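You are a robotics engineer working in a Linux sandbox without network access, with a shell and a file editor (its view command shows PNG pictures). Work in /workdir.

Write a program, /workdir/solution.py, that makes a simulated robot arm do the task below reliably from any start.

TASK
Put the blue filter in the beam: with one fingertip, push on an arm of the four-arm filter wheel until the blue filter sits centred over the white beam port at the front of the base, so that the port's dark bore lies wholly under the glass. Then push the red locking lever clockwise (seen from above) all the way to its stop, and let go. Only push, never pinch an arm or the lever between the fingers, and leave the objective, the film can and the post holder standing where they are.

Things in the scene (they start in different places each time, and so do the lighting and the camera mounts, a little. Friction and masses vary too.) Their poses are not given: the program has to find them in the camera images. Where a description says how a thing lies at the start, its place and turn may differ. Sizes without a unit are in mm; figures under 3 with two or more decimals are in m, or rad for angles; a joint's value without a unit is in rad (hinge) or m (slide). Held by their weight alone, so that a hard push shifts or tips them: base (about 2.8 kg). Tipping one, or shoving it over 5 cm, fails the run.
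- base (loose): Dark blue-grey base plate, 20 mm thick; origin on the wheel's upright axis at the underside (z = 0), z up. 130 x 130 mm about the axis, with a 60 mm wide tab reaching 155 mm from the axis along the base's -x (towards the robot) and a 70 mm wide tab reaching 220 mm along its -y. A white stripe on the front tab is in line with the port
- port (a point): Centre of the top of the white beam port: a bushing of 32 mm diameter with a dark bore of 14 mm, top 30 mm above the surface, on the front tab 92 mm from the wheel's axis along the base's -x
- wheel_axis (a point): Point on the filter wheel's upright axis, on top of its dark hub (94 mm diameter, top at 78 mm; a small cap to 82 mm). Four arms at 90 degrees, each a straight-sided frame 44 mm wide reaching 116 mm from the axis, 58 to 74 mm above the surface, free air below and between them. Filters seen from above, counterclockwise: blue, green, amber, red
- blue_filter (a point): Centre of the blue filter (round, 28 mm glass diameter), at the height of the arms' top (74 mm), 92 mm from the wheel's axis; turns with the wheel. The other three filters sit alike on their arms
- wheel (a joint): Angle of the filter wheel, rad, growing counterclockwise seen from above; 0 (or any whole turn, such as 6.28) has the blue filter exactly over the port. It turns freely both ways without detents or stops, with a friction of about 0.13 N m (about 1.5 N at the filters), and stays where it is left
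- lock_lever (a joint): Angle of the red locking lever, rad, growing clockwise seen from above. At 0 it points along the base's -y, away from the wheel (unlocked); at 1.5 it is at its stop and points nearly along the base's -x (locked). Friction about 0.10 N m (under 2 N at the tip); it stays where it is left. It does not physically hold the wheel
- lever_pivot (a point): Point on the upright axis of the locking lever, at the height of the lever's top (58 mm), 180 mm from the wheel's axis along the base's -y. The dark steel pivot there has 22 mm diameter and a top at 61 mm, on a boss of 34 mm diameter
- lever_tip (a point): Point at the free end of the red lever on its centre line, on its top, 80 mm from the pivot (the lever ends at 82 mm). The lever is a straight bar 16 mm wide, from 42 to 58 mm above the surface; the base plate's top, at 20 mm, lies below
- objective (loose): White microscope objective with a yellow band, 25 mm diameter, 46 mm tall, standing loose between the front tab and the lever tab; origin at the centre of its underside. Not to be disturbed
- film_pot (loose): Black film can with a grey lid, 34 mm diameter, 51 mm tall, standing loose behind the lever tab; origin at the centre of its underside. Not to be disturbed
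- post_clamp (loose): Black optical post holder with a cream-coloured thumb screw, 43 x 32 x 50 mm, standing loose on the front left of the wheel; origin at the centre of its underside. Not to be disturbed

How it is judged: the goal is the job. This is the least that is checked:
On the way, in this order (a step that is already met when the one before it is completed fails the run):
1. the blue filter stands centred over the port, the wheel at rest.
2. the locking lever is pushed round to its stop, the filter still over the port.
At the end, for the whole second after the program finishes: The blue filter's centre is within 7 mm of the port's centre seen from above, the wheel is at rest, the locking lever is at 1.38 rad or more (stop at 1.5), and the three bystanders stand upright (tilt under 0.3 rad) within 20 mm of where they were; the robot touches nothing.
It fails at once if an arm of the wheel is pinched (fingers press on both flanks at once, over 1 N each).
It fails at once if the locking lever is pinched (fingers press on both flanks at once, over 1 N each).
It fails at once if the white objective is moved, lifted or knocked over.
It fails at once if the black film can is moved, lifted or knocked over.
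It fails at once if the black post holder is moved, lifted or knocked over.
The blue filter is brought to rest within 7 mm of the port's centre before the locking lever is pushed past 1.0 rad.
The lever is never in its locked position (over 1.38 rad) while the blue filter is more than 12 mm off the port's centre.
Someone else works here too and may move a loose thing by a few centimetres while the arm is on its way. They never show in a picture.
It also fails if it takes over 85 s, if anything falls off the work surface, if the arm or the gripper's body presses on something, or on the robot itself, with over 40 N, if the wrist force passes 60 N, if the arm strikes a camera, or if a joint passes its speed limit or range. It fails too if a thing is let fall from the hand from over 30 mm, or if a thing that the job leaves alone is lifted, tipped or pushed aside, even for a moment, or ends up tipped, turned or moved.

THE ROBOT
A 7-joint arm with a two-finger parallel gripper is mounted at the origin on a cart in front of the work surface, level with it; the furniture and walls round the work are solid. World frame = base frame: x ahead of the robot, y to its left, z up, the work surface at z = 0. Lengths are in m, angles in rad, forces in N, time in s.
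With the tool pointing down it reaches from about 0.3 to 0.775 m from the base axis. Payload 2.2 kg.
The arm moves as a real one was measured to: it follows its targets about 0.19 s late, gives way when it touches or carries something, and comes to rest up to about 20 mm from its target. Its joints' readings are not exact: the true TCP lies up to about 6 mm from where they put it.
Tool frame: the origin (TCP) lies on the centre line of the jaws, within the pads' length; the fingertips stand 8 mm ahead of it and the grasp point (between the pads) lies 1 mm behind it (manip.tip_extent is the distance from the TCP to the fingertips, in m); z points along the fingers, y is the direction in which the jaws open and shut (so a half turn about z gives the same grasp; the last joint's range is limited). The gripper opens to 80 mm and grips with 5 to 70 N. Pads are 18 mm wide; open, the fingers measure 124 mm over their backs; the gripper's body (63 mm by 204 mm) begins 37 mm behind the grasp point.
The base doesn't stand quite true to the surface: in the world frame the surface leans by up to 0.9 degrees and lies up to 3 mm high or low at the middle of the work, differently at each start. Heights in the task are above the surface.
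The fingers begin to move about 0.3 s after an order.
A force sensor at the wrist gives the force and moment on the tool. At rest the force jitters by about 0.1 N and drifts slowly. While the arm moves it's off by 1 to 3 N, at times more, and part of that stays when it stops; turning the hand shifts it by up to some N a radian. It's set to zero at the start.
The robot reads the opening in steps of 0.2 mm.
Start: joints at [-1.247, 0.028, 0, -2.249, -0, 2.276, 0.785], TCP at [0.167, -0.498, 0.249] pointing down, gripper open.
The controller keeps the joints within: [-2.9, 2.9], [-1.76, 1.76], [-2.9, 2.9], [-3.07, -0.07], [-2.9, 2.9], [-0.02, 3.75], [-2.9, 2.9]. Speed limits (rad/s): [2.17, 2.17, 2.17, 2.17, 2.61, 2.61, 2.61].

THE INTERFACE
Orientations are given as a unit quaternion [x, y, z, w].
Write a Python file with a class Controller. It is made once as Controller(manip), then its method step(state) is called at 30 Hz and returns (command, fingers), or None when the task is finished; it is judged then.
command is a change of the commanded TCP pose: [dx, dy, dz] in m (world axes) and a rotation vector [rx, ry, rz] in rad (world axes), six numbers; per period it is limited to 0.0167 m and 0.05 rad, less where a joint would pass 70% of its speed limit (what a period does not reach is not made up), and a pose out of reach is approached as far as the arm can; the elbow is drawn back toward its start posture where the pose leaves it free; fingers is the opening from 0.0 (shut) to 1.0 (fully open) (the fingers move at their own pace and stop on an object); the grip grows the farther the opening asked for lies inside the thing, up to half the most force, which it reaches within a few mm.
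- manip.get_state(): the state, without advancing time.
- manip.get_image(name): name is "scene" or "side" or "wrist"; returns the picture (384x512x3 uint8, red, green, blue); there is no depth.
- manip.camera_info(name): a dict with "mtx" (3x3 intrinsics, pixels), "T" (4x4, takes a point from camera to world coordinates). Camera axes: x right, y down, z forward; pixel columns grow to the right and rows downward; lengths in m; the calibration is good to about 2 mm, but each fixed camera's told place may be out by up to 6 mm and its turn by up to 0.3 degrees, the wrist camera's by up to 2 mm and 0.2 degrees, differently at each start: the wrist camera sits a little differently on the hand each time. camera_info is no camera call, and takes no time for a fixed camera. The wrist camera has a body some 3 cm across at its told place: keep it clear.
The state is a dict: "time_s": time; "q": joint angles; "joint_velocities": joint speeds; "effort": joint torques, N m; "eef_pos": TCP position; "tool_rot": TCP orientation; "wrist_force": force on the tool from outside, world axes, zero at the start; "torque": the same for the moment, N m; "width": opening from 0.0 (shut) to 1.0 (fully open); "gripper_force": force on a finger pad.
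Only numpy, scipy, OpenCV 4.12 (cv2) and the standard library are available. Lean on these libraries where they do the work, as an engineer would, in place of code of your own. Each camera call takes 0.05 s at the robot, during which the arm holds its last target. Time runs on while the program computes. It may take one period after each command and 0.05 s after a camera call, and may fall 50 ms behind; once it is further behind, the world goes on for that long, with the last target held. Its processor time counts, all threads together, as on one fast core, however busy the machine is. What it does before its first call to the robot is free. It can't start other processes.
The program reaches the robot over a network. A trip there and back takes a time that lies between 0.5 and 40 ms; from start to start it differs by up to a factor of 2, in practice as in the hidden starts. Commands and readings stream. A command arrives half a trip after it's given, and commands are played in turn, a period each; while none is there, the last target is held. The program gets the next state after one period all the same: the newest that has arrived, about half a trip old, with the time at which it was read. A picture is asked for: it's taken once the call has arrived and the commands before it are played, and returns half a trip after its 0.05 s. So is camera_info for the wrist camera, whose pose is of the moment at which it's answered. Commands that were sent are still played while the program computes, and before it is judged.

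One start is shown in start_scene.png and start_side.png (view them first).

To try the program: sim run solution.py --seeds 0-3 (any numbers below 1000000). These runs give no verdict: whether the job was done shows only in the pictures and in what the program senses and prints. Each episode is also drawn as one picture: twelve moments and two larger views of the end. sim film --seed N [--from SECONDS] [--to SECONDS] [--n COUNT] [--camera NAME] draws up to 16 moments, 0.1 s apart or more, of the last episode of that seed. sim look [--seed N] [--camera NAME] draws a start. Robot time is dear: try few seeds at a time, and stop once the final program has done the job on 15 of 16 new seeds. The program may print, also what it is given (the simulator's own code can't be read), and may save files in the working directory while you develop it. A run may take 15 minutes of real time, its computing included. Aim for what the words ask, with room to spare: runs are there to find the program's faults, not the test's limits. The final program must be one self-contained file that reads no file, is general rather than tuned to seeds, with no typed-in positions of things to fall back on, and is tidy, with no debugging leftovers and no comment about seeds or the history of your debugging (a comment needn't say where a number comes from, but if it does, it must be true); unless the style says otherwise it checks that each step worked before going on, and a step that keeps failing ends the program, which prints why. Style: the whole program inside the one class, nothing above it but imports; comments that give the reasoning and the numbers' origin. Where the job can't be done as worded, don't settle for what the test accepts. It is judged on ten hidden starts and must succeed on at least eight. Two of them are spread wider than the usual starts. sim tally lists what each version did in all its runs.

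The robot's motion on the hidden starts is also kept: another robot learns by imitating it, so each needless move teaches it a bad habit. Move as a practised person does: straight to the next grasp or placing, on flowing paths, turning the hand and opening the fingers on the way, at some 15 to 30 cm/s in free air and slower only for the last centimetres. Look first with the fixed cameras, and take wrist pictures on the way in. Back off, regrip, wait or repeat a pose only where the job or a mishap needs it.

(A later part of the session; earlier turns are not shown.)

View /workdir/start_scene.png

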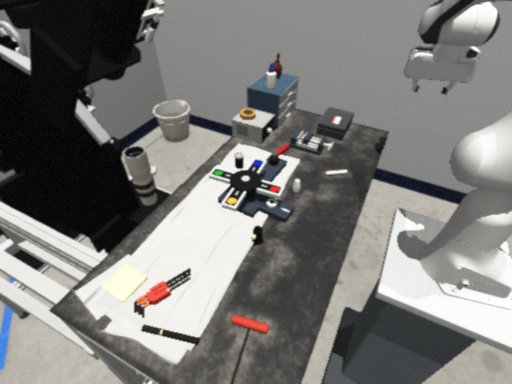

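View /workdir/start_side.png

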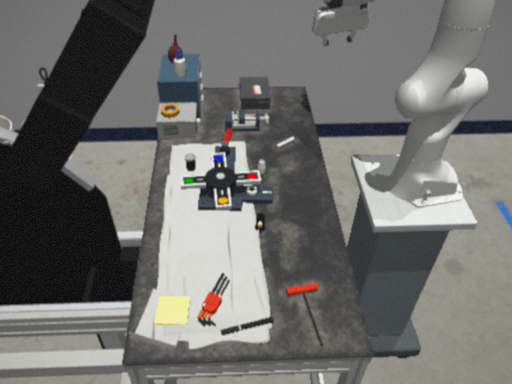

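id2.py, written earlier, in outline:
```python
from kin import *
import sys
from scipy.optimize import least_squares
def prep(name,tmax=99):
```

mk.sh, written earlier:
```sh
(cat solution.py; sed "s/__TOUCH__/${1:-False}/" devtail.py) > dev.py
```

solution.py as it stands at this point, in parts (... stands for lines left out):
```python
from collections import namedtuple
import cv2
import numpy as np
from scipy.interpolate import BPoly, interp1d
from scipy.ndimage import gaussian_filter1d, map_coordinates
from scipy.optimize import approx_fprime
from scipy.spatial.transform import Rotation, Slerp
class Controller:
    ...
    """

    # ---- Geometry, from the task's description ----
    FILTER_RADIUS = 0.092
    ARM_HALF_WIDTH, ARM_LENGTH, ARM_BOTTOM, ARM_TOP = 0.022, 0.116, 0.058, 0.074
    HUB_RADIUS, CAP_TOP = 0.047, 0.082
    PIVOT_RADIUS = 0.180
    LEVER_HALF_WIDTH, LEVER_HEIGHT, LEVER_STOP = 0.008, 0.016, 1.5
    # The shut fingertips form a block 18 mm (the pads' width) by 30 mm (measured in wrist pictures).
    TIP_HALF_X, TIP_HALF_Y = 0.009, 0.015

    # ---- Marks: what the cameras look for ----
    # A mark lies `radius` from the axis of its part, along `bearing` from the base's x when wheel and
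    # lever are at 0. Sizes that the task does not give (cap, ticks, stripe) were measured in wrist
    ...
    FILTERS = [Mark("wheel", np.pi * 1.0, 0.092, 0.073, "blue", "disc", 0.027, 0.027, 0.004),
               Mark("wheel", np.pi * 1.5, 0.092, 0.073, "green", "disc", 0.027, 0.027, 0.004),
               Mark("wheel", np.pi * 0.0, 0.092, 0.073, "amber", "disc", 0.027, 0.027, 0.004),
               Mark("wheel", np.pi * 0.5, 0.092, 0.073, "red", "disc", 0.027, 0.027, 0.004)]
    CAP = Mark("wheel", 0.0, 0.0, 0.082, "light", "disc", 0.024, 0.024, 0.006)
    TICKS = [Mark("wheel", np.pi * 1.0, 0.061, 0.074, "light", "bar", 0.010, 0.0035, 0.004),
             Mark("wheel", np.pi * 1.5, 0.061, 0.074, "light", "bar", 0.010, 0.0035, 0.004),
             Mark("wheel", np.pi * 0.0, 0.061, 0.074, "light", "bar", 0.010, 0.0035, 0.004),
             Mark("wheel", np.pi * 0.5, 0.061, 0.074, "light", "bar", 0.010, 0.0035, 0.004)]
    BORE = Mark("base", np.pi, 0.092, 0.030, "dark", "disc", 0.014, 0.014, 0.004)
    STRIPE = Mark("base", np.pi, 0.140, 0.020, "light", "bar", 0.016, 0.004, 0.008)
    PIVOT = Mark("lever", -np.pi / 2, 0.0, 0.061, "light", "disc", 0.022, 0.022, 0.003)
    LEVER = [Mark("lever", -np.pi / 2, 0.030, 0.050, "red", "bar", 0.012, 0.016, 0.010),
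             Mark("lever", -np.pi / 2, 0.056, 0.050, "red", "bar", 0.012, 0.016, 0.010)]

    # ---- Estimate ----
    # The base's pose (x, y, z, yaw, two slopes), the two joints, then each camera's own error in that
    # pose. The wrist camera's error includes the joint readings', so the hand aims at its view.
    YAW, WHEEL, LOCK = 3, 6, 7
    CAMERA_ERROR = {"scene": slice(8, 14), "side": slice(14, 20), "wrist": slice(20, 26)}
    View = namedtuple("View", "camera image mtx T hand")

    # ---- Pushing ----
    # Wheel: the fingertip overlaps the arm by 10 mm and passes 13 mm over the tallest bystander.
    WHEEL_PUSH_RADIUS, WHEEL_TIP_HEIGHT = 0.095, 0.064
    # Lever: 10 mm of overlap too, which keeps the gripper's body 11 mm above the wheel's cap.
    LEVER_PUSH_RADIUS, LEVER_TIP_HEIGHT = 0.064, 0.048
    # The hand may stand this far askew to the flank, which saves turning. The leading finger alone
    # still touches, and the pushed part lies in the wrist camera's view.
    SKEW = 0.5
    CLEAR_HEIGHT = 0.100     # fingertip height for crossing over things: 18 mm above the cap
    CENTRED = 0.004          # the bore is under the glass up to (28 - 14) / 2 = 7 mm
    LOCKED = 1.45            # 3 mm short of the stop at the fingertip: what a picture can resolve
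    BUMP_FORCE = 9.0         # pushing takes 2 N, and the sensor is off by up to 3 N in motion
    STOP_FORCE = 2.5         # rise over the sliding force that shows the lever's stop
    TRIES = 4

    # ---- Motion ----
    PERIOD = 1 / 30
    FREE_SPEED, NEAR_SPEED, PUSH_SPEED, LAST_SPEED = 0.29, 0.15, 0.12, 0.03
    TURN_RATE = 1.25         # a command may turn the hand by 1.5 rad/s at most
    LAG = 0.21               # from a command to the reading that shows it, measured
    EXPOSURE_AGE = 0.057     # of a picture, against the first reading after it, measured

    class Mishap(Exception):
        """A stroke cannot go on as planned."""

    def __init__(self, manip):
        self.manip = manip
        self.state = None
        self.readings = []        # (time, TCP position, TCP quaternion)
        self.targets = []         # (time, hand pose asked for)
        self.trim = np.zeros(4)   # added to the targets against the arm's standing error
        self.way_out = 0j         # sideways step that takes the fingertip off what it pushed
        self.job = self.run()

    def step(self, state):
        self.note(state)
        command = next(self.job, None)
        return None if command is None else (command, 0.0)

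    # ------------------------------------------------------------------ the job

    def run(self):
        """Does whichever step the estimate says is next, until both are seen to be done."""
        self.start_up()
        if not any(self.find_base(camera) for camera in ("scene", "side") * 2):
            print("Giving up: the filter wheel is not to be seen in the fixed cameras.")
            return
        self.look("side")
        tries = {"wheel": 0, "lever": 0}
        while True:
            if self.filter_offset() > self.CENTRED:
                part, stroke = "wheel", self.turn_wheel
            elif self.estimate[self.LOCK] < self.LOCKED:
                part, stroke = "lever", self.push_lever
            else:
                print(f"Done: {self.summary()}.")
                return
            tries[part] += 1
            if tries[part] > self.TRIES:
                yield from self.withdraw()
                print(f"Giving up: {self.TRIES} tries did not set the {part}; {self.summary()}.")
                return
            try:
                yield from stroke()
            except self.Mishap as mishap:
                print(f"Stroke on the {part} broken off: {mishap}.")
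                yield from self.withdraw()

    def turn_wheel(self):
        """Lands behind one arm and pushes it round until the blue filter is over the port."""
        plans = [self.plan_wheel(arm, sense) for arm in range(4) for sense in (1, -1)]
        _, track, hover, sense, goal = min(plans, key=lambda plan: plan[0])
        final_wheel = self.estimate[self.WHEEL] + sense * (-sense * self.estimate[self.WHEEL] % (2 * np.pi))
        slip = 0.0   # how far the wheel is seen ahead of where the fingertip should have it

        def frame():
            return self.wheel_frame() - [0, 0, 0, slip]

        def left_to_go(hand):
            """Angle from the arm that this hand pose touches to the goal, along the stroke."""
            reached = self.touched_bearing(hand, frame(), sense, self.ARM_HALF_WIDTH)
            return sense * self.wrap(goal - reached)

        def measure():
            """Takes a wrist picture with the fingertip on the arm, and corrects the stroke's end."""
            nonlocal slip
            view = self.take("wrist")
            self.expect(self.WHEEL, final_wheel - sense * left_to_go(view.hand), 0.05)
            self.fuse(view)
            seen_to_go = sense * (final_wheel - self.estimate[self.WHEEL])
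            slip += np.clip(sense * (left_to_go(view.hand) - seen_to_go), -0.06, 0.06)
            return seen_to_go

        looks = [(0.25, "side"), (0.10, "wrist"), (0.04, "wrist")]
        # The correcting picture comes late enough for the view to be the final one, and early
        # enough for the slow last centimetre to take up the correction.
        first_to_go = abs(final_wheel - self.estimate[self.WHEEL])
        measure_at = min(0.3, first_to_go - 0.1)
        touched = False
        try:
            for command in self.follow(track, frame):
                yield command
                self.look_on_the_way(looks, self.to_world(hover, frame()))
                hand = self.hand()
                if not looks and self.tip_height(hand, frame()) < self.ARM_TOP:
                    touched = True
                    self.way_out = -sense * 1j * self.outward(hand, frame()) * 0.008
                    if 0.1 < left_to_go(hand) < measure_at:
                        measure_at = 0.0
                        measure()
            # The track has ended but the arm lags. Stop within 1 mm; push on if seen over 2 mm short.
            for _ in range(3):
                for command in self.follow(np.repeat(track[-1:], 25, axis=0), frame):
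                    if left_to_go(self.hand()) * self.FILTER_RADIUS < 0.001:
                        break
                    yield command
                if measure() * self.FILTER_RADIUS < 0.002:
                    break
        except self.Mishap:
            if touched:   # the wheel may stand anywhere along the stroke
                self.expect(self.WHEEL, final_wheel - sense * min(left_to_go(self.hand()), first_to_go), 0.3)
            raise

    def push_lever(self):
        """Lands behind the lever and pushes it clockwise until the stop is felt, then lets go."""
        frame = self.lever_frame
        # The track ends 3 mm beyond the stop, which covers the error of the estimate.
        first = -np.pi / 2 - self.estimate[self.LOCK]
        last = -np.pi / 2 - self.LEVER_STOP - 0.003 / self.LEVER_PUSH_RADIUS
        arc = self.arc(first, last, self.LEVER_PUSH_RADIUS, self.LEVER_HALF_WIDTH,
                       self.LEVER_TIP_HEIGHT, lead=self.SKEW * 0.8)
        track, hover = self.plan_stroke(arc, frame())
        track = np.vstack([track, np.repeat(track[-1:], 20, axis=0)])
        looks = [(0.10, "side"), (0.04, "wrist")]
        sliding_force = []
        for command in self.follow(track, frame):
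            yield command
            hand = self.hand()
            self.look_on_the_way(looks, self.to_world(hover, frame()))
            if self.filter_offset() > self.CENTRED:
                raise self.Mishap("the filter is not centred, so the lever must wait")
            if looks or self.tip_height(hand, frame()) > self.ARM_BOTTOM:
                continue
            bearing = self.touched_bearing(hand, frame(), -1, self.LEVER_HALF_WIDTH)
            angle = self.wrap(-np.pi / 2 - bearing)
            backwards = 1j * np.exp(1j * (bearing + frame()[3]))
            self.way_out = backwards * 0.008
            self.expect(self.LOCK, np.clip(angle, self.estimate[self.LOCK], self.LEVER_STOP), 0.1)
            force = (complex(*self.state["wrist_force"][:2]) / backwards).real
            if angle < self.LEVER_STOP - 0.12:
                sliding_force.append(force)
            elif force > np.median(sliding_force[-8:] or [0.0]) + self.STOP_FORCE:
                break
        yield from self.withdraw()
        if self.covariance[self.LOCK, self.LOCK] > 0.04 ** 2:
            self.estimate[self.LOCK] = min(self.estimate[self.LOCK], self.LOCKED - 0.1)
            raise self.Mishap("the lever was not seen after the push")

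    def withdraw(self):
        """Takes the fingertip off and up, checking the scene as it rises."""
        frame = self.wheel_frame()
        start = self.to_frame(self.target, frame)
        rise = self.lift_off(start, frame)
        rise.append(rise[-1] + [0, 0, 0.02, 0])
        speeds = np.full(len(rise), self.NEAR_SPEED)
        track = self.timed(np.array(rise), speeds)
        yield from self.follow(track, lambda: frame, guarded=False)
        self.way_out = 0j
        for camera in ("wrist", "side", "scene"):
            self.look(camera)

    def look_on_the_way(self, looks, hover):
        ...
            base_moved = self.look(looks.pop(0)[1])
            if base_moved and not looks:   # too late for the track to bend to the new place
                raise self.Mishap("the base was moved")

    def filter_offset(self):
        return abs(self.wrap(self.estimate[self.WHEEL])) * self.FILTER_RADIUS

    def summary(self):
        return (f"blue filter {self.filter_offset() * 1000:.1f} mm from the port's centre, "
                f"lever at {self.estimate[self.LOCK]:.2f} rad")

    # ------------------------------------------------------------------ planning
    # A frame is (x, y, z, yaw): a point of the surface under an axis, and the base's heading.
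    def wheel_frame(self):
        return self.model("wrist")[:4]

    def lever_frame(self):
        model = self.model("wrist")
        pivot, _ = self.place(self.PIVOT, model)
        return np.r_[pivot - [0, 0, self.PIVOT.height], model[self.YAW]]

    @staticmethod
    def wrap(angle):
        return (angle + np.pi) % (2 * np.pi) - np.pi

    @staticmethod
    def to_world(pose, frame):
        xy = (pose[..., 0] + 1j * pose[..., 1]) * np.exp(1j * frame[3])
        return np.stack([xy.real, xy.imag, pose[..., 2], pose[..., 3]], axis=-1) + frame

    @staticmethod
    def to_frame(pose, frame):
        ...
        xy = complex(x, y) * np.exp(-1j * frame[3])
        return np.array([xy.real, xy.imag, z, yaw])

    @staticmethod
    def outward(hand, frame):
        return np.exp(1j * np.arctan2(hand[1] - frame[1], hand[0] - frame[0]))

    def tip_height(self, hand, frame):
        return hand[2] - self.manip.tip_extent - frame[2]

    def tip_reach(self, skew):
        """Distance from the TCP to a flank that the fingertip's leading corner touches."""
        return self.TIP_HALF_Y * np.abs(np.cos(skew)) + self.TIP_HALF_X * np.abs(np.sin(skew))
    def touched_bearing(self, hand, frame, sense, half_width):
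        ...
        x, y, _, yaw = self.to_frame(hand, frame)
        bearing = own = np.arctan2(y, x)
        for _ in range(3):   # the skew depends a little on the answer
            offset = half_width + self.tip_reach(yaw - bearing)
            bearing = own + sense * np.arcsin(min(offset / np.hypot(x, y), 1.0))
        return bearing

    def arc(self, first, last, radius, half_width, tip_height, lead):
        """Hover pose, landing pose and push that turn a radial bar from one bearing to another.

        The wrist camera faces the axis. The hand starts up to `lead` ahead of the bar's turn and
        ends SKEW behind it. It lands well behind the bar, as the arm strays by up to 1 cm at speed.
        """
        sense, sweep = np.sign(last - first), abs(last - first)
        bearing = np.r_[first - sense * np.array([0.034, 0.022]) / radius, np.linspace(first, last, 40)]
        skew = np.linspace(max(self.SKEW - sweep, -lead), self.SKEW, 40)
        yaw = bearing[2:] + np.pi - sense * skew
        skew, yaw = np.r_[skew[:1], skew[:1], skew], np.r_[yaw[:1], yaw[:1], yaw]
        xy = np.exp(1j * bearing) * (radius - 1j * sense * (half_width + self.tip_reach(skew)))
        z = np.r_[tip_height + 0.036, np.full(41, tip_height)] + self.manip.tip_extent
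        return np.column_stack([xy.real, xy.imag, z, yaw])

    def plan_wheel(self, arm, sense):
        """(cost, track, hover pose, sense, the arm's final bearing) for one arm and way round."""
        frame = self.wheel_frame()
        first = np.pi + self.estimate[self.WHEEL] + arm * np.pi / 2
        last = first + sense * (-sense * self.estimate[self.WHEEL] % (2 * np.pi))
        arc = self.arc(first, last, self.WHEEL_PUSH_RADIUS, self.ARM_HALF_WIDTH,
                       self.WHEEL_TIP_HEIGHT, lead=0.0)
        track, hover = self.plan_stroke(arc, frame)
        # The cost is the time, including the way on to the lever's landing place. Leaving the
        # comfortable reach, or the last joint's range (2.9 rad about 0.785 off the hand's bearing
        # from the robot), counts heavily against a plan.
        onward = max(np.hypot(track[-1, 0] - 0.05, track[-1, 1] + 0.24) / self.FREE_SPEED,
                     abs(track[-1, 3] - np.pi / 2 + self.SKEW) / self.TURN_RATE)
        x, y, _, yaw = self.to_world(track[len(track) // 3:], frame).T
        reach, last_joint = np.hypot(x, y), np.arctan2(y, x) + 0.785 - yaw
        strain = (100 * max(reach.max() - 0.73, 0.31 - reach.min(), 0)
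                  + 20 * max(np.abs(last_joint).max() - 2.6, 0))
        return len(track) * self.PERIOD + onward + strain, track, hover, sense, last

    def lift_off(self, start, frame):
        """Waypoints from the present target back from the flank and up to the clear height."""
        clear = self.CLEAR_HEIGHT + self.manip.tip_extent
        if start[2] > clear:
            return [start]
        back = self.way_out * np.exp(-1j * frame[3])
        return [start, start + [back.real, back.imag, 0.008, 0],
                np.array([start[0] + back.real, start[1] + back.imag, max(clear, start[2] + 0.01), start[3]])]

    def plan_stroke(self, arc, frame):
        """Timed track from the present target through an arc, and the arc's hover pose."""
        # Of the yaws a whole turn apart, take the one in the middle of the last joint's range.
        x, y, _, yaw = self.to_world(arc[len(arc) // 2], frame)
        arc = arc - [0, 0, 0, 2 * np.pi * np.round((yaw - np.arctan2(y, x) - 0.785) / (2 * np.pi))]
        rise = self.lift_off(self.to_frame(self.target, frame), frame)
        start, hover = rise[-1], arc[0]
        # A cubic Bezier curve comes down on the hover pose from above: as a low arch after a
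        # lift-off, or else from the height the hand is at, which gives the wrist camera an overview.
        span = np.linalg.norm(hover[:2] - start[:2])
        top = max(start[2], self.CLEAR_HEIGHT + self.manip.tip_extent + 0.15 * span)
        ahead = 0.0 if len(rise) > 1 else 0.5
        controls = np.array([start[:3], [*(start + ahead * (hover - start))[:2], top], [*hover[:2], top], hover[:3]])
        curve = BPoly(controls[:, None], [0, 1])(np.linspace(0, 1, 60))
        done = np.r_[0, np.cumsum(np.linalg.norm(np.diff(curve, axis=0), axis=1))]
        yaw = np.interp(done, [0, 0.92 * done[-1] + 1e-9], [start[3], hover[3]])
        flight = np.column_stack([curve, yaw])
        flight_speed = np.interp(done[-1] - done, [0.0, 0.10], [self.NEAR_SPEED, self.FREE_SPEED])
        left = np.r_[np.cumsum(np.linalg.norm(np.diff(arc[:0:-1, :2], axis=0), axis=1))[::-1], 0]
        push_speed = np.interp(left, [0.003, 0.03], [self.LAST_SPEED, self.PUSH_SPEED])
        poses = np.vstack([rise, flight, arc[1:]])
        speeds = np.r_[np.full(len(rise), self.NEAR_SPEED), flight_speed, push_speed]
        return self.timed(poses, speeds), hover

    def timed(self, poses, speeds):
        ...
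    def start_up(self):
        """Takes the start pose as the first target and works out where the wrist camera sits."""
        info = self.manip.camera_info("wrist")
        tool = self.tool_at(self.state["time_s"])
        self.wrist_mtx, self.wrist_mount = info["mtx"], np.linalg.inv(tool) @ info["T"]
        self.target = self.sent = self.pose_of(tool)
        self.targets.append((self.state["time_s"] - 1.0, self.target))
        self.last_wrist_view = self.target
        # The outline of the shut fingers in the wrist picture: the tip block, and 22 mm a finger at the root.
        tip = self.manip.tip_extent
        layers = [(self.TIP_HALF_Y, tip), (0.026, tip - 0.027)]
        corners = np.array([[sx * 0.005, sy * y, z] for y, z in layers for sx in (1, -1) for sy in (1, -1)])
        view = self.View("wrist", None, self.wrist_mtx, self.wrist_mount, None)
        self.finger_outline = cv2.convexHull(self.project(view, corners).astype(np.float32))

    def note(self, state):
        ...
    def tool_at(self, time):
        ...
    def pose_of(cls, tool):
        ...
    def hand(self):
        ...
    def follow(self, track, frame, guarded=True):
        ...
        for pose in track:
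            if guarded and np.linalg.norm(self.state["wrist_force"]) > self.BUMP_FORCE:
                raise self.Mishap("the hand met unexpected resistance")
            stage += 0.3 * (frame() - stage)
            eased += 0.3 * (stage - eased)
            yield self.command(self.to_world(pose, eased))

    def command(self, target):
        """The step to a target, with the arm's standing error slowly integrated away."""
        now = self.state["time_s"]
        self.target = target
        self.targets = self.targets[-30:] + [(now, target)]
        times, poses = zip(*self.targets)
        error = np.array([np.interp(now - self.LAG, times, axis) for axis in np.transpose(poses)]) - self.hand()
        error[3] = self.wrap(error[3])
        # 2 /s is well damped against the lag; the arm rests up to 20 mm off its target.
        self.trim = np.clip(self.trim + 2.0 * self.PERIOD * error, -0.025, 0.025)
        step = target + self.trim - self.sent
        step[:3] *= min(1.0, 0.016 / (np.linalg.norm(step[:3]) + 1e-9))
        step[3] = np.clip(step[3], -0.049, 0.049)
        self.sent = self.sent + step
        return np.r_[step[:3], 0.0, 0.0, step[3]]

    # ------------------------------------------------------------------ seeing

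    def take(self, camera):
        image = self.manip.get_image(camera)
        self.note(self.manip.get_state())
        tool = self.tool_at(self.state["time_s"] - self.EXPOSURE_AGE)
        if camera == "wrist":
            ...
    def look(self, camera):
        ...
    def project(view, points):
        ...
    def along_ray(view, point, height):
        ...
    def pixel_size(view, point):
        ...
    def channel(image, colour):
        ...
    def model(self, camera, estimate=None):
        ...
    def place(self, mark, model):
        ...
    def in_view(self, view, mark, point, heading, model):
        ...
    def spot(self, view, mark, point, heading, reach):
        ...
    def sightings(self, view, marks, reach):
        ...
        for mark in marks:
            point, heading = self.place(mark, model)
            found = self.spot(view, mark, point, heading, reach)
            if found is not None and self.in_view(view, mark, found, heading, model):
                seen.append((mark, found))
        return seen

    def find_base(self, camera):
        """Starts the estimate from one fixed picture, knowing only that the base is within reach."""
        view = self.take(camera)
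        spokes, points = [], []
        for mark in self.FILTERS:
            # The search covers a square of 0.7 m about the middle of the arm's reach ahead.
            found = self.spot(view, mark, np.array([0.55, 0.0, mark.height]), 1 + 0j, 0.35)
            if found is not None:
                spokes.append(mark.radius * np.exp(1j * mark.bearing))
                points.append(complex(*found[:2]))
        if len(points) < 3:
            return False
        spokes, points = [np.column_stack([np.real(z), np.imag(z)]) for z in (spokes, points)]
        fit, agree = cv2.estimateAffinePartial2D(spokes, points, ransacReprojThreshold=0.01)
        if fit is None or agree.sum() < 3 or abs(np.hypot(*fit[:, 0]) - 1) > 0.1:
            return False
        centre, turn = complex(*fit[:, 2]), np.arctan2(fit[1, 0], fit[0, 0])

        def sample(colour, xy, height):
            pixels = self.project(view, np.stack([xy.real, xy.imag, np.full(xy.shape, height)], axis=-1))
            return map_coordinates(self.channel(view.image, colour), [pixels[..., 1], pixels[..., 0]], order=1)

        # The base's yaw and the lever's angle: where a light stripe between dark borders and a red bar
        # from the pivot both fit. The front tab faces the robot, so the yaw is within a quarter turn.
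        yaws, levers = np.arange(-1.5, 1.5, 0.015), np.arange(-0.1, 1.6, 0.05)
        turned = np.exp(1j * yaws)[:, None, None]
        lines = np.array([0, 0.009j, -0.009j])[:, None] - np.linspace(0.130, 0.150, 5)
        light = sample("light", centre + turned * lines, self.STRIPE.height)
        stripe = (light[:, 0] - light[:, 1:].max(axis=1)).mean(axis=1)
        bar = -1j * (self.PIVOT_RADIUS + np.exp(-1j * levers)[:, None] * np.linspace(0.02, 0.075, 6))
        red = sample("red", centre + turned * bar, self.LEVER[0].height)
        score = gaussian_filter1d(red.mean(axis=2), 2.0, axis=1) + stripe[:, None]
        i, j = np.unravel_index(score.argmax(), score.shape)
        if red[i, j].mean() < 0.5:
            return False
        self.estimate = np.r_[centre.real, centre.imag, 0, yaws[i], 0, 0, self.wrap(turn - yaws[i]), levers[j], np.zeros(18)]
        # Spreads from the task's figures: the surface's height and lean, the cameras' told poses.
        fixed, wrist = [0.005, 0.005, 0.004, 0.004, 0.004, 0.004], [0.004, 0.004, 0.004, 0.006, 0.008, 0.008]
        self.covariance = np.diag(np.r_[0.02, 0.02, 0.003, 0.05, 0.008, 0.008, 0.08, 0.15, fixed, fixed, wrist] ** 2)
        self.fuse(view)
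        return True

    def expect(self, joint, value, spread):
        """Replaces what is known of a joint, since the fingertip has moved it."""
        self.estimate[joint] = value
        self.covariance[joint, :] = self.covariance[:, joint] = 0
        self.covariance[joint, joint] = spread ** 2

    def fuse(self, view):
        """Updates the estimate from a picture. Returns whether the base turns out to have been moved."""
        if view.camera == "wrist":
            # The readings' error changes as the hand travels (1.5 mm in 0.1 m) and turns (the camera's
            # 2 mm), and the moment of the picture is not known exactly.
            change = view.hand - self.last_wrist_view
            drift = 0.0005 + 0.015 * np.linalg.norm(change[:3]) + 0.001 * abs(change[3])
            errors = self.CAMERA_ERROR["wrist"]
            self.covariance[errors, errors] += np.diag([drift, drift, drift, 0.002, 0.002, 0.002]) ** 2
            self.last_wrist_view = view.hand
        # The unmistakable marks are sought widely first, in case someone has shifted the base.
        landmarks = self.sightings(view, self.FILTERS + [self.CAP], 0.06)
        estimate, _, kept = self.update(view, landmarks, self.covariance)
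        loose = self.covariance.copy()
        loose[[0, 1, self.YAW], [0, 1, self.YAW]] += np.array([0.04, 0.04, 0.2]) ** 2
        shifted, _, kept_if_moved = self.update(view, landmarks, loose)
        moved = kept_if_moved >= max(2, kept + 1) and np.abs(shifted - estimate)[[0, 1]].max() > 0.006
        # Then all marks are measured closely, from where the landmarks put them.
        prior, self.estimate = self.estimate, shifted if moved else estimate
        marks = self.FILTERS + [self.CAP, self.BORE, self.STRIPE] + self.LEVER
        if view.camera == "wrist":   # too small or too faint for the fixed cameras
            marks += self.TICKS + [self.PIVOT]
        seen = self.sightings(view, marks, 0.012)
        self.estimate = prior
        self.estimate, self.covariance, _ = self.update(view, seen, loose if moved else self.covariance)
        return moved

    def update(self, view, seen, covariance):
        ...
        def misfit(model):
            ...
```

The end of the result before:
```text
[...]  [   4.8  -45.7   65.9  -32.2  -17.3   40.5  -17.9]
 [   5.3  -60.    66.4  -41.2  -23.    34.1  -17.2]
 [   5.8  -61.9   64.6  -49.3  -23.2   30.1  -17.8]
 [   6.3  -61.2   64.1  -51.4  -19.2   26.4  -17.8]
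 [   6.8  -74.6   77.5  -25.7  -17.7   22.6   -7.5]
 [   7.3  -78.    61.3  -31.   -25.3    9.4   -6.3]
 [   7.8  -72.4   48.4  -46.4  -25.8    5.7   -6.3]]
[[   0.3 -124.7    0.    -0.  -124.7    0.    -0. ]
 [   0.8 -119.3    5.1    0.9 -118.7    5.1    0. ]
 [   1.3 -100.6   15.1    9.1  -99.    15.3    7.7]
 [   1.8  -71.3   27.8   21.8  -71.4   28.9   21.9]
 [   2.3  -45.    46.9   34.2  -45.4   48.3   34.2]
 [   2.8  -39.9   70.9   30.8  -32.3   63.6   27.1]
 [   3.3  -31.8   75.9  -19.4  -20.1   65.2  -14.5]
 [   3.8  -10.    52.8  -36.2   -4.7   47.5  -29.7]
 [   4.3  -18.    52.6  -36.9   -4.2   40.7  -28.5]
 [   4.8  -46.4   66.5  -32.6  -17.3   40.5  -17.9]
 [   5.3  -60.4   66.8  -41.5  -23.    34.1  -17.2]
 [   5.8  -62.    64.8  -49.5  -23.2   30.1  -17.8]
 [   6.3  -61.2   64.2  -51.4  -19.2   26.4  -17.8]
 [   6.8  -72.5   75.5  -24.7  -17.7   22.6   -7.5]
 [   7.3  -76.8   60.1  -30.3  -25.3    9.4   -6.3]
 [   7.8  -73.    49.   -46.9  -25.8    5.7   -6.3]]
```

```bash
cd /workdir; cat > id4.py <<'E'
from id2 import *
from scipy.ndimage import gaussian_filter1d as gf
Ds=[prep('q0'),prep('q1'),prep('r_489_142',8.3)]
for D in Ds:
    D['qd']=gf(D['q'],2,axis=0,order=1,mode='nearest')*60;D['qdd']=gf(D['q'],3,axis=0,order=2,mode='nearest')*3600
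    D['w']=(np.abs(D['qd'][:,[1,3]]).min(1)>.02)*.8+.2
def pred(D,x):
    d,kx,kr,bx,br=x[:5];Kq=x[5:12];Bq=x[12:19];f=x[19:26];M=x[26:33]
    J=D['J'];K=np.diag(Kq)+np.einsum('nij,i,nik->njk',J,np.r_[[kx]*3,[kr]*3],J);B=np.diag(Bq)+np.einsum('nij,i,nik->njk',J,np.r_[[bx]*3,[br]*3],J)
    tau=np.einsum('nij,nj->ni',B,D['qd'])+f*np.tanh(D['qd']/.01)+M*D['qdd']
    e=np.einsum('nij,nj->ni',J,np.linalg.solve(K,tau[...,None])[...,0])
    cmd=np.stack([np.interp(D['t']-d,D['t'],D['cmd'][:,i]) for i in range(6)],1)
    return cmd-e-D['act']
x0=np.r_[.05,400,15,37,2,40,30,50,25,35,25,10,4,6,5,5,3,2,1,[.5]*7,1,1,1,.7,.1,.1,.1]
W=np.array([1,1,1,.15,.15,.1])*1e3
r=least_squares(lambda y:np.r_[np.concatenate([(pred(D,x0*np.exp(y))*W*D['w'][:,None]).ravel() for D in Ds]),y*5],0*x0,loss='soft_l1',f_scale=1.5)
x=x0*np.exp(r.x);np.set_printoptions(precision=2)
print(x[:5],x[5:12],x[12:19],x[19:26],x[26:],sep='\n')
for D in Ds:
    e=pred(D,x)*1e3;print(e[D['w']>.5].std(0),e.std(0))
for i in range(0,len(e),12):print(round(D['t'][i],2),e[i])
E
python3 id4.py
```

```text
[  0.13 181.32  17.17   2.54   1.21]
[158.4   37.21 172.69  40.14  97.34  20.65   9.85]
[7.39 6.02 9.78 7.05 4.06 0.79 0.34]
[1.12 0.48 0.4  0.52 1.46 0.62 0.51]
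[0.41 0.51 0.18 0.01 0.06 0.31 0.02]
[1.72 1.75 1.46 3.39 4.24 6.8 ] [1.9  1.36 1.47 4.84 8.35 8.55]
[1.64 1.83 1.5  6.82 6.4  7.16] [1.5  1.42 1.37 7.01 9.33 6.7 ]
[1.92 2.27 2.34 5.37 5.11 5.81] [1.97 2.16 2.16 5.   5.63 5.75]
0.12 [-0.06 -0.46 -0.41 -2.6  -0.9  -0.16]
0.32 [-0.29 -0.35 -0.39 -2.57 -0.91 -0.15]
0.52 [ 0.58  2.09 -1.4  -3.12 -0.09 -9.86]
0.72 [ 0.76  4.19  1.06 -0.77 -4.41 -2.33]
0.92 [-2.63 -1.34 -1.89 -7.21 -7.5   6.45]
1.12 [-2.94 -1.93 -1.93  4.36 -3.29  3.74]
1.32 [-1.77 -1.48 -1.4   3.97 -2.74  1.33]
1.52 [-1.69 -0.25 -0.37  0.02 -2.59  1.35]
1.72 [-2.39  1.26  0.15 -2.05 -1.64 -2.63]
1.92 [-4.29  2.23  1.13  1.41  4.08 -3.52]
2.12 [-3.11  1.17  1.11 -2.64 -2.85 -3.16]
2.32 [-1.27  1.45  1.68  2.34  0.07 -3.5 ]
2.52 [-0.07  1.32 -1.68  8.02 -2.8  -4.29]
2.72 [-1.92 -2.02  1.09 -2.23 -3.05 -6.77]
2.92 [-1.49  0.14 -0.9  -0.54 -6.87 -4.44]
3.12 [-1.46 -0.17 -4.63  1.07 -6.6  -1.15]
3.32 [-1.13 -2.36 -0.83 -5.24 -8.42 -1.4 ]
3.52 [-0.73 -0.17  2.17 -6.59 -6.73 -0.48]
3.72 [ 0.9   1.08  1.04 -2.43 -6.8  -0.75]
3.92 [  0.41   0.5    1.03  -2.97  -6.26 -13.5 ]
4.12 [ -0.85   0.74   2.89  -3.17  -6.65 -17.55]
4.32 [ -0.5   -4.2    3.67  -6.29  -6.96 -11.37]
4.52 [-0.67 -3.72  4.04 -8.36 -6.98 -8.31]
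4.72 [ -0.72  -2.68   3.1   -4.05 -17.17  -7.65]
4.92 [ -0.85  -3.31   2.97  -6.39 -17.63  -7.73]
5.12 [  1.01  -2.46   2.45  -3.83 -16.39  -8.1 ]
5.32 [  2.28  -1.51   2.43 -11.38  -8.7    1.19]
5.52 [  2.63   0.05   0.44 -11.87   0.04   7.49]
5.72 [ 1.91  1.91 -0.42 -7.35 -6.97 -1.66]
5.92 [  1.02   0.72  -0.11 -16.18   3.36   3.14]
6.12 [  1.36   1.44   0.27 -14.11   5.    -0.46]
6.32 [  2.67   1.09  -0.11 -10.04   5.4    7.08]
6.52 [ -1.35   2.18   1.88  -4.76 -13.76  -5.3 ]
6.72 [-3.5  -0.93  5.43 -6.97 -8.92 -7.18]
6.92 [ -5.42  -3.89   1.7   -6.06   3.26 -11.5 ]
7.12 [ -2.55   1.05  -2.06   3.62   4.53 -18.29]
7.32 [-2.07  2.79  0.33  3.51  0.68 -0.99]
7.52 [-1.5   3.25  2.09  2.05  1.12  0.16]
7.72 [ 0.13 -0.3   1.15 -1.25 -3.31  1.56]
7.92 [ 0.16 -0.27  2.08 -2.14 -4.65 -9.55]
8.12 [-2.19 -0.8   2.87 -5.04  0.47  5.8 ]
```

```bash
cd /workdir; cat > id5.py <<'E'
from id2 import *
from scipy.ndimage import gaussian_filter1d as gf
names=sys.argv[1:]
Ds=[prep('q0'),prep('q1'),prep('r_489_142',8.3)]+[prep(n) for n in names]
for D in Ds:
    D['qd']=gf(D['q'],2,axis=0,order=1,mode='nearest')*60
    D['w']=(np.abs(D['qd'][:,[1,3]]).min(1)>.02)*.8+.2
def pred(D,x):
    e=np.einsum('nij,nj->ni',D['J'],x[1:8]*D['qd']+x[8:15]*np.tanh(D['qd']/.01))
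    cmd=np.stack([np.interp(D['t']-x[0],D['t'],D['cmd'][:,i]) for i in range(6)],1)
    return cmd-e-D['act']
W=np.array([1,1,1,.15,.15,.1])*1e3
x0=np.r_[.13,[.05]*7,[.01]*7]
r=least_squares(lambda x:np.concatenate([(pred(D,x)*W*D['w'][:,None]).ravel() for D in Ds]),x0,x_scale=x0,loss='soft_l1',f_scale=1.5,bounds=(0,1))
print(r.x*1e3)
for D in Ds:
    e=pred(D,r.x)*1e3;print(e[D['w']>.5].std(0),e.std(0),e.mean(0))
E
python3 id5.py
```

```text
[179.7   0.   92.3  10.6  76.9   9.9  90.2   6.2   1.7   0.8   0.    2.1   7.6   8.7  15.9]
[2.4 1.7 2.9 5.9 7.4 8.7] [2.3 1.5 2.2 5.9 9.5 9.7] [-0.3  1.2  1.  -2.6 -4.3 -1.7]
[2.8 1.8 3.  8.6 7.2 8.5] [2.1 1.3 2.1 8.3 9.9 7.5] [-0.8  1.   2.2  0.7  0.8 -0.2]
[ 3.4  2.4  3.4  7.5 11.1  8.7] [ 3.4  2.3  3.2  7.  10.4  8.3] [-0.8 -0.2  1.5 -6.  -0.1 -1.3]
```

```bash
cd /workdir; python3 - <<'E'
s=open('solution.py').read()
def rep(a,b,c=None):
    global s
    if c is None:
        assert s.count(a)==1,a
        s=s.replace(a,b)
    else:
        i=s.index(a);j=s.index(b,i);s=s[:i]+c+s[j:]
rep('''    LEVER = [Mark("lever", -np.pi / 2, 0.030''','\n    # ---- Estimate','''    LEVER = [Mark("lever", -np.pi / 2, 0.028, 0.050, "red", "bar", 0.010, 0.016, 0.010),
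             Mark("lever", -np.pi / 2, 0.046, 0.050, "red", "bar", 0.010, 0.016, 0.010),
             Mark("lever", -np.pi / 2, 0.066, 0.050, "red", "bar", 0.010, 0.016, 0.010)]
''')
rep('    # ---- Pushing ----','    class Mishap','''    # ---- Pushing ----
    # How a part is pushed. `radii` is the TCP's place along the bar at the start and the end of the
    # stroke, `skews` how far the hand's turn lags the bar's then, `height` that of the fingertip.
    Push = namedtuple("Push", "name joint half_width top radii skews height speed")
    # The fingertip overlaps the arm by 10 mm and passes 13 mm over the tallest bystander. Ending
    # askew saves turning the hand and puts the pushed arm's filter in the wrist camera's view.
    WHEEL_PUSH = Push("wheel", WHEEL, ARM_HALF_WIDTH, ARM_TOP, (0.095, 0.095), (0.0, 0.5), 0.064, 0.12)
    # The lever is far from the base's middle, and a careless push turns the base instead. So the
    # finger's outer corner leads and meets the lever's very end, where the least force does, and it
    # slides inwards, which points the friction towards the base's middle. The overlap is again
    # 10 mm, which keeps the gripper's body 11 mm above the wheel's cap.
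    LEVER_PUSH = Push("lever", LOCK, LEVER_HALF_WIDTH, LEVER_TOP, (0.076, 0.062), (-0.15, -0.15), 0.048, 0.09)
    CLEAR_HEIGHT = 0.100     # fingertip height for crossing over things: 18 mm above the cap
    CENTRED = 0.004          # the bore is under the glass up to (28 - 14) / 2 = 7 mm
    LOCKED = 1.46            # 3 mm short of the stop at the lever's tip: what the pictures can resolve
    BUMP_FORCE = 9.0         # pushing takes 2 N, and the sensor is off by up to 3 N in motion
    STOP_FORCE = 1.5         # rise over the sliding force that shows the lever's stop
    TRIES = 4

    # ---- Motion ----
    PERIOD = 1 / 30
    FREE_SPEED, NEAR_SPEED, LAST_SPEED = 0.29, 0.14, 0.03
    TURN_RATE = 1.25         # a command may turn the hand by 1.5 rad/s at most
    LAG = 0.21               # from a command to the reading that shows it, measured
    EXPOSURE_AGE = 0.057     # of a picture, against the first reading after it, measured
    # The arm's links (a, d, alpha: the Franka Panda's modified DH table) and the TCP's distance from
    # the wrist; they reproduce the TCP readings from the joint readings.
    LINKS = [(0, 0.333, 0), (0, 0, -np.pi / 2), (0, 0.316, np.pi / 2), (0.0825, 0, np.pi / 2),
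             (-0.0825, 0.384, -np.pi / 2), (0, 0, np.pi / 2), (0.088, 0.2112, np.pi / 2)]
    # Each joint's lag beyond LAG (s) and its friction's dead band (rad), from fits to recorded motion.
    # Left alone they make the fingertip sink by 1 cm on a stroke towards the robot.
    JOINT_LAG = np.array([0.0, 0.09, 0.0, 0.08, 0.0, 0.09, 0.0])
    JOINT_PLAY = np.array([0.002, 0.005, 0.0, 0.005, 0.008, 0.012, 0.016])

''')
rep("LEVER_HALF_WIDTH, LEVER_HEIGHT, LEVER_STOP = 0.008, 0.016, 1.5","LEVER_HALF_WIDTH, LEVER_HEIGHT, LEVER_TOP, LEVER_STOP = 0.008, 0.016, 0.058, 1.5")
rep("        self.trim = np.zeros(4)   # added to the targets against the arm's standing error\n","        self.trim = np.zeros(4)   # added to the targets against the arm's standing error\n        self.velocity = np.zeros(4)\n")
rep('            elif self.estimate[self.LOCK] < self.LOCKED:','            elif not self.lever_locked():')
rep('    def turn_wheel(self):','    def withdraw(self):','''    def turn_wheel(self):
        """Lands behind one arm and pushes it round until the blue filter is over the port."""
        plans = [self.plan_wheel(arm, sense) for arm in range(4) for sense in (1, -1)]
        _, track, hover, first, last = min(plans, key=lambda plan: plan[0])
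        yield from self.push(self.WHEEL_PUSH, self.wheel_frame, track, hover, first, last,
                             looks=[(0.25, "side"), (0.10, "wrist"), (0.04, "wrist")])

    def push_lever(self):
        """Lands behind the lever, pushes it clockwise to its stop and lets go."""
        first, last = -np.pi / 2 - self.estimate[self.LOCK], -np.pi / 2 - self.LEVER_STOP
        # Aiming 0.05 rad (3 mm) beyond the stop covers the estimate's error, and the arm gives way.
        track, hover = self.plan_stroke(self.LEVER_PUSH, self.lever_frame(), first, last - 0.05)
        yield from self.push(self.LEVER_PUSH, self.lever_frame, track, hover, first, last,
                             looks=[(0.10, "side"), (0.04, "wrist")])
        yield from self.withdraw()

    def push(self, part, axis_frame, track, hover, first, last, looks):
        """Plays a stroke that turns a bar from bearing `first` to `last`, watching how it goes."""
        is_lever = part is self.LEVER_PUSH
        sense, sweep = np.sign(last - first), abs(last - first)
        joint_sense = -sense if is_lever else sense
        goal = self.estimate[part.joint] + joint_sense * sweep
        slip = 0.0   # how far the bar is seen ahead of where the fingertip should have it

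        def frame():
            return axis_frame() - [0, 0, 0, sense * slip]

        def to_go(hand):
            """Angle from the bar that this hand pose touches to the stroke's end."""
            bearing = self.touched_bearing(hand, frame(), sense, part.half_width)
            return sweep / 2 + sense * self.wrap((first + last) / 2 - bearing)

        def expect(hand, spread):
            left = np.clip(to_go(hand), 0 if is_lever else -np.inf, sweep)
            self.expect_pushed(part.joint, goal - joint_sense * left, spread)

        def measure(cameras):
            """Looks with the fingertip on the bar, corrects the stroke's end, returns the angle left."""
            nonlocal slip
            view = self.take("wrist")
            expect(view.hand, 0.06)
            self.fuse(view)
            for camera in cameras:
                self.look(camera)
            left = joint_sense * (goal - self.estimate[part.joint])
            error = to_go(view.hand) - left
            if abs(error) > 0.2:
                raise self.Mishap(f"the {part.name} does not follow the fingertip")
            slip += min(error, 0) if is_lever else error   # the stop keeps the lever from going too far
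            return left

        def resistance():
            return (complex(*self.state["wrist_force"][:2]) / self.way_out).real

        # The correcting picture comes late enough for the view to be the final one, and early enough
        # for the slow last centimetre to take up the correction.
        measure_at = min(0.35, sweep - 0.1)
        forces = []
        try:
            for command in self.follow(track, frame):
                yield command
                self.look_on_the_way(looks, self.to_world(hover, frame()))
                if is_lever and self.filter_offset() > self.CENTRED:
                    raise self.Mishap("the filter is not centred, so the lever must wait")
                hand = self.hand()
                if not looks and self.tip_height(hand, frame()) < part.top:
                    self.way_out = -sense * 1j * np.exp(1j * (frame()[3] + last - sense * to_go(hand)))
                    if to_go(hand) > 0.1:
                        forces.append(resistance())
                        if to_go(hand) < measure_at:
                            measure_at = 0.0
                            measure([])
            if not self.way_out:
                raise self.Mishap("the fingertip did not get down to its place")
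            # The track has ended but the arm lags. The wheel is let run to within 1 mm (0.01 rad), the
            # lever until its stop is felt. Either is pushed on if a picture shows it short.
            stop_force = np.median(forces[-10:] or [0.0]) + self.STOP_FORCE
            for _ in range(3):
                for command in self.follow(np.repeat(track[-1:], 15, axis=0), frame):
                    left = to_go(self.hand())
                    if (left < -0.04 or left < 0.03 and resistance() > stop_force) if is_lever else left < 0.01:
                        break
                    yield command
                if measure(["side"] if is_lever else []) < (0.03 if is_lever else 0.02):
                    break
        except self.Mishap:
            if self.way_out:   # the bar may stand anywhere along the stroke
                expect(self.hand(), 0.3)
            raise

''')
rep('''    def summary(self):''','''    def lever_locked(self):
        """Whether the lever is at its stop, and known to be from pictures, not just from the push."""
        return self.estimate[self.LOCK] > self.LOCKED and self.covariance[self.LOCK, self.LOCK] < 0.04 ** 2

    def summary(self):''')
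rep('''    @staticmethod
    def outward(''','    def tip_height','')
rep('    def arc(self','        # The cost is the time','''    def arc(self, part, first, last):
        """Hover pose, landing pose and push that turn a radial bar from one bearing to another.

        The wrist camera faces the axis. The fingertip lands well behind the bar, as the arm strays
        by some mm at speed. A short stroke uses only the end of the part's radii and skews.
        """
        sense, sweep = np.sign(last - first), abs(last - first)
        left = np.r_[sweep, sweep, np.linspace(sweep, 0, 40)]
        radius = np.interp(left, [0, max(sweep, 1.0)], part.radii[::-1])
        skew = np.interp(left, [0, max(sweep, 0.5)], part.skews[::-1])
        bearing = last - sense * left
        yaw = bearing + np.pi - sense * skew
        bearing[:2] -= sense * np.array([0.034, 0.022]) / radius[0]
        xy = np.exp(1j * bearing) * (radius - 1j * sense * (part.half_width + self.tip_reach(skew)))
        z = np.r_[part.height + 0.036, np.full(41, part.height)] + self.manip.tip_extent
        return np.column_stack([xy.real, xy.imag, z, yaw])

    def plan_wheel(self, arm, sense):
        """(cost, track, hover pose, the arm's first and last bearing) for one arm and way round."""
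        frame = self.wheel_frame()
        first = np.pi + self.estimate[self.WHEEL] + arm * np.pi / 2
        last = first + sense * (-sense * self.estimate[self.WHEEL] % (2 * np.pi))
        track, hover = self.plan_stroke(self.WHEEL_PUSH, frame, first, last)
''')
rep("abs(track[-1, 3] - np.pi / 2 + self.SKEW)","abs(track[-1, 3] - 1.2)")
rep("onward + strain, track, hover, sense, last","onward + strain, track, hover, first, last")
rep("back = self.way_out * np.exp(-1j * frame[3])","back = 0.008 * self.way_out * np.exp(-1j * frame[3])")
rep("# sideways step that takes the fingertip off what it pushed","# direction that takes the fingertip off what it is pushing, if anything")
rep('''    def plan_stroke(self, arc, frame):
        """Timed track from the present target through an arc, and the arc's hover pose."""
''','''    def plan_stroke(self, part, frame, first, last):
        """Timed track from the present target to the end of a push, and the push's hover pose."""
        arc = self.arc(part, first, last)
''')
rep("[self.LAST_SPEED, self.PUSH_SPEED]","[self.LAST_SPEED, part.speed]")
rep('''        forces = []
        try:''','''        forces = []
        self.way_out = 0j
        try:''')
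rep('''        self.target = self.sent = self.pose_of(tool)
''','''        self.target = self.pose_of(tool)
        self.sent_position, self.sent_turn = tool[:3, 3], Rotation.from_matrix(tool[:3, :3])
''')
rep('    def command(self, target):','    # ------------------------------------------------------------------ seeing','''    def jacobian(self, angles):
        """The TCP's linear and angular velocity per joint velocity."""
        origin, turn, origins, axes = np.zeros(3), np.eye(3), [], []
        for (a, d, alpha), angle in zip(self.LINKS, angles):
            origin = origin + a * turn[:, 0]
            turn = turn @ Rotation.from_euler("XZ", [alpha, angle]).as_matrix()
            origin = origin + d * turn[:, 2]
            origins.append(origin)
            axes.append(turn[:, 2])
        return np.hstack([np.cross(axes, origin - np.array(origins)), axes]).T

    def command(self, target):
        """The step that makes the arm pass through a target LAG later."""
        now = self.state["time_s"]
        self.velocity += 0.6 * ((target - self.target) / self.PERIOD - self.velocity)
        self.target = target
        self.targets = self.targets[-30:] + [(now, target)]
        # Each joint is led by as much as it would fall behind ...
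        jacobian = self.jacobian(self.state["q"])
        rates = np.linalg.pinv(jacobian, rcond=0.02) @ np.insert(self.velocity, 3, [0, 0])
        lead = jacobian @ (self.JOINT_LAG * rates + self.JOINT_PLAY * np.tanh(rates / 0.04))
        # ... and the error that remains is integrated away, at a rate well damped against the lag.
        times, poses = zip(*self.targets)
        error = np.array([np.interp(now - self.LAG, times, axis) for axis in np.transpose(poses)]) - self.hand()
        error[3] = self.wrap(error[3])
        self.trim = np.clip(self.trim + 1.8 * self.PERIOD * error, -0.025, 0.025)
        x, y, z, yaw = target + self.trim
        turn = Rotation.from_rotvec(lead[3:]) * Rotation.from_euler("xz", [np.pi, yaw])
        move = np.array([x, y, z]) + lead[:3] - self.sent_position
        twist = (turn * self.sent_turn.inv()).as_rotvec()
        move *= 0.016 / max(np.linalg.norm(move), 0.016)   # just inside a period's limits
        twist *= 0.049 / max(np.linalg.norm(twist), 0.049)
        self.sent_position = self.sent_position + move
        self.sent_turn = Rotation.from_rotvec(twist) * self.sent_turn
        return np.r_[move, twist]

''')
rep('''        def sample(colour, xy, height):''','''        # The base's yaw and the lever''','')
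rep('light = sample("light", centre','light = self.sample(view, "light", centre')
rep('''        bar = -1j * (self.PIVOT_RADIUS + np.exp''','''        self.estimate = np.r_[centre.real''','''        red = self.lever_scan(view, centre, yaws[:, None], 0.0)
        score = red + stripe[:, None]
        i, j = np.unravel_index(score.argmax(), score.shape)
        if red[i, j] < 0.4:
            return False
''')
rep("yaws, levers = np.arange(-1.5, 1.5, 0.015), np.arange(-0.1, 1.6, 0.05)","yaws = np.arange(-1.5, 1.5, 0.015)")
rep("levers[j], np.zeros(18)]","self.LEVER_ANGLES[j], np.zeros(18)]")
rep("0.08, 0.15, fixed","0.08, 0.1, fixed")
rep('''    # ---- Estimate ----''','''    LEVER_ANGLES = np.arange(-0.3, 1.8, 0.05)   # tried when the lever has to be searched for

    # ---- Estimate ----''')
rep('''    def find_base(self, camera):''','''    def sample(self, view, colour, xy, height):
        """A colour channel at points in the plane at one height."""
        pixels = self.project(view, np.stack([xy.real, xy.imag, np.full(xy.shape, height)], axis=-1))
        return map_coordinates(self.channel(view.image, colour), [pixels[..., 1], pixels[..., 0]], order=1)

    def lever_scan(self, view, centre, yaw, surface):
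        """How red the lever's centre line would be at each of LEVER_ANGLES (the last axis)."""
        bar = -1j * (self.PIVOT_RADIUS + np.exp(-1j * self.LEVER_ANGLES)[:, None] * np.linspace(0.02, 0.075, 6))
        red = self.sample(view, "red", centre + np.exp(1j * yaw)[..., None] * bar, surface + self.LEVER[0].height)
        return gaussian_filter1d(red.mean(axis=-1), 2.0, axis=-1)

    def find_base(self, camera):''')
rep('    def expect(self, joint','    def fuse(self','''    def expect_pushed(self, joint, value, spread):
        """Forgets a joint's old value for the one that the fingertip should have given it."""
        self.estimate[joint] = value
        self.covariance[joint, :] = self.covariance[:, joint] = 0
        self.covariance[joint, joint] = spread ** 2
        # The push may also have turned the base a little.
        self.covariance[self.YAW, self.YAW] += 0.008 ** 2

''')
rep('''        moved = kept_if_moved >= max''','''        marks = self.FILTERS + [self.CAP, self.BORE''','''        moved = kept_if_moved >= max(2, kept + 1)
        prior, self.estimate = self.estimate, shifted if moved else estimate
        # A lever that was left somewhere along its stroke is searched for.
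        if self.covariance[self.LOCK, self.LOCK] > 0.2 ** 2:
            model = self.model(view.camera)
            red = self.lever_scan(view, complex(*model[:2]), model[self.YAW:self.YAW + 1], model[2])
            if red.max() > 0.4:
                prior[self.LOCK] = self.estimate[self.LOCK] = self.LEVER_ANGLES[red.argmax()]
        # Then all marks are measured closely, from where the landmarks put them.
''')
rep('''        return moved
''','''        # What counts as moved: 6 mm, at the axis or at the filters.
        shift = (self.estimate - prior)[[0, 1, self.YAW]] * [1, 1, self.FILTER_RADIUS]
        return moved and np.abs(shift).max() > 0.006
''')
open('solution.py','w').write(s)
E
cat >> lg.py <<'E'
E
cat > trk.py <<'E'
import pickle,sys,numpy as np
np.set_printoptions(precision=1,suppress=True,linewidth=200)
for n in sys.argv[1:]:
    log,_=pickle.load(open(f'data/r_{n}.pkl','rb'))
    t=np.array([l[0]['time_s'] for l in log]);T=np.array([l[1] for l in log]);H=np.array([l[3] for l in log]);M=np.array([l[4] for l in log])
    e=(H-np.stack([np.interp(t-.21,t,T[:,i]) for i in range(4)],1))*1e3
    tip=(H[:,2]-.008-M[:,2])*1e3;c=(H[:,0]-M[:,0]+1j*(H[:,1]-M[:,1]))*np.exp(-1j*M[:,3])
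    low=T[:,2]-.008-M[:,2];low=np.interp(t-.21,t,low)
    w=(abs(c)<.14)&(low<.067);l=(abs(c+.18j)<.11)&~(abs(c)<.14)&(low<.051)
    print(n,f'T {t[-1]:.1f} wheel tip {tip[w].min():.0f}..{tip[w].max():.0f} xyerr {np.hypot(*e[w,:2].T).max():.1f}',f'| lever tip {tip[l].min():.0f}..{tip[l].max():.0f} xyerr {np.hypot(*e[l,:2].T).max():.1f}' if l.any() else '',f'| yaw {M[0,3]:.3f}->{M[-1,3]:.3f} Fmax',max(np.linalg.norm(x[0]['wrist_force']) for x in log).round(1),'reach',np.hypot(H[:,0],H[:,1]).max().round(3))
E
python3 off.py | cut -c1-150 | sed -n '1,6p;31,36p'; sh mk.sh; sim run dev.py --seeds 0
```

```text
scene z0.25 [  488.2   139.      0.    -67.     -1.4     6.3 -1620.    315.6] sw8.5  19ms 9/9  F0(0.1,-0.4) F1(0.5,0.4) F2(-0.7,-0.1) F3(-0.1,0.1) CAP
side  z0.25 [  489.7   144.6    -5.3   -61.8    -2.1    11.5 -1620.3   335.7] sw9.1  18ms 9/9  F0(-0.1,-0.2) F1(-0.3,0.5) F2(-1.3,-0.0) F3(-0.5,-0.2) 
0.05636921000000017
scene z0.25 [ 507.1  184.6   -5.2  682.1   -4.3    4.9 2211.   198.5] sw9.1  18ms 8/8  F0(-1.0,-0.2) F1(0.2,-0.2) F2(-0.1,0.2) F3(-0.6,0.2) CAP(-0.5,0
side  z0.25 [ 502.8  182.5   -0.9  673.    -7.9    0.1 2217.4  199.6] sw8.7  17ms 10/10  F0(-0.3,0.2) F1(0.3,-0.3) F2(-0.3,0.1) F3(-1.0,0.0) CAP(-0.4,
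0.054244382999999896
scene z0.25 [  488.2   139.      0.    -67.     -1.4     6.3 -1620.    315.6] sw8.5  28ms 9/9  F0(0.1,-0.4) F1(0.5,0.4) F2(-0.7,-0.1) F3(-0.1,0.1) CAP
side  z0.25 [  489.6   143.8    -6.1   -64.9    -3.2    12.  -1619.2   314.9] sw6.4  26ms 9/9  F0(0.0,-0.0) F1(-0.2,0.5) F2(-1.2,0.2) F3(-0.4,-0.1) CA
wrist z0.25 [  493.7   139.4    -1.    -64.5    -2.1     9.6 -1619.3   314.5] sw6.3  25ms 2/2  L1(0.1) L2(-0.0)
wrist z0.25 [  494.4   136.4     5.9   -71.7    -6.4     8.6 -1612.3   296.8] sw4.4  30ms 4/4  F1(0.2,0.3) STRIPE(-0.4) T1(0.0) T2(0.2)
wrist z0.25 [  495.9   140.3     6.    -65.5    -6.4     6.8 -1612.1   294.9] sw4.1  32ms 6/6  F1(0.0,0.0) L0(0.5) L1(0.1) T0(0.1) T1(-0.2) T2(0.0)
wrist z0.25 [  496.9   140.4     6.    -66.1    -4.7     4.1 -1612.2   295.5] sw3.9  32ms 6/6  F1(-0.2,-0.1) F2(0.2,0.0) CAP(-0.1,-0.1) T0(-0.0) T1(-0
seed 0: ran (13.27 s)
  peaks (forces smoothed over 0.04 s; joint_speed as a share of its limit): {'wrist_N': 4.79, 'joint_speed': 0.51}
  printed:
    Done: blue filter 1.2 mm from the port's centre, lever at 1.47 rad.
     0.07 scene z0.246   488.2   138.9     0.0   -67.0 -1620.1   316.5 sw9 sl42  28ms 9/9 F0 F1 F2 F3 CAP STR L0 L1 L2
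     0.12 side  z0.246   489.6   144.0    -5.9   -64.9 -1619.3   316.4 sw6 sl32  28ms 9/9 F0 F1 F2 F3 CAP STR L0 L1 L2
     2.48 side  z0.231   489.6   143.3    -6.6   -65.0 -1618.9   314.8 sw5 sl27  27ms 9/9 F0 F1 F2 F3 CAP STR L0 L1 L2
     3.10 wrist z0.180   495.7   141.5     6.9   -59.7 -1618.4   317.7 sw5 sl27  32ms 5/5 F0 F1 T0 T1 T2
     3.33 wrist z0.145   496.1   142.6     6.1   -59.8 -1618.4   318.0 sw5 sl27  22ms 3/3 F1 T0 T1
     5.36 wrist z0.082   494.9   142.1     5.8   -58.7  -321.3   318.6 sw16 sl27  31ms 3/3 F1 BOR T1
     6.53 wrist z0.078   494.9   141.6     6.3   -58.5   -11.7   319.0 sw18 sl27  33ms 2/2 F1 T1
     7.62 side  z0.134   489.6   143.6    -6.3   -66.2   -12.5   320.6 sw7 sl24  20ms 9/9 F0 F1 F2 F3 CAP STR L0 L1 L2
     7.88 wrist z0.118   494.2   142.0     6.6   -61.5   -12.0   323.2 sw7 sl20  21ms 3/3 L0 L1 L2
     9.60 wrist z0.062   494.2   142.9     7.1   -61.4   -12.2  1163.8 sw7 sl40  19ms 2/2 L0 L1
    10.73 wrist z0.060   494.5   143.3     7.3   -61.2   -12.4  1509.2 sw7 sl36  28ms 2/2 L0 L1
    10.79 side  z0.060   489.7   143.4    -6.6   -82.2   -12.4  1502.5 sw6 sl36  23ms 6/6 F0 F1 F2 F3 CAP STR
    11.85 wrist z0.142   494.8   141.4     7.9   -76.5   -12.6  1499.6 sw6 sl24  21ms 3/3 L0 L1 L2
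    11.91 side  z0.143   489.8   143.4    -6.7   -83.1   -12.4  1476.8 sw5 sl19  30ms 9/9 F0 F1 F2 F3 CAP STR L0 L1 L2
    11.97 scene z0.142   488.0   140.1     1.1   -85.3   -12.7  1472.2 sw4 sl16  25ms 9/9 F0 F1 F2 F3 CAP STR L0 L1 L2
    end 11.97
    saved 489_142
seed 0 drawn, picture: /workdir/pics/film_14_0.png
1 run
```

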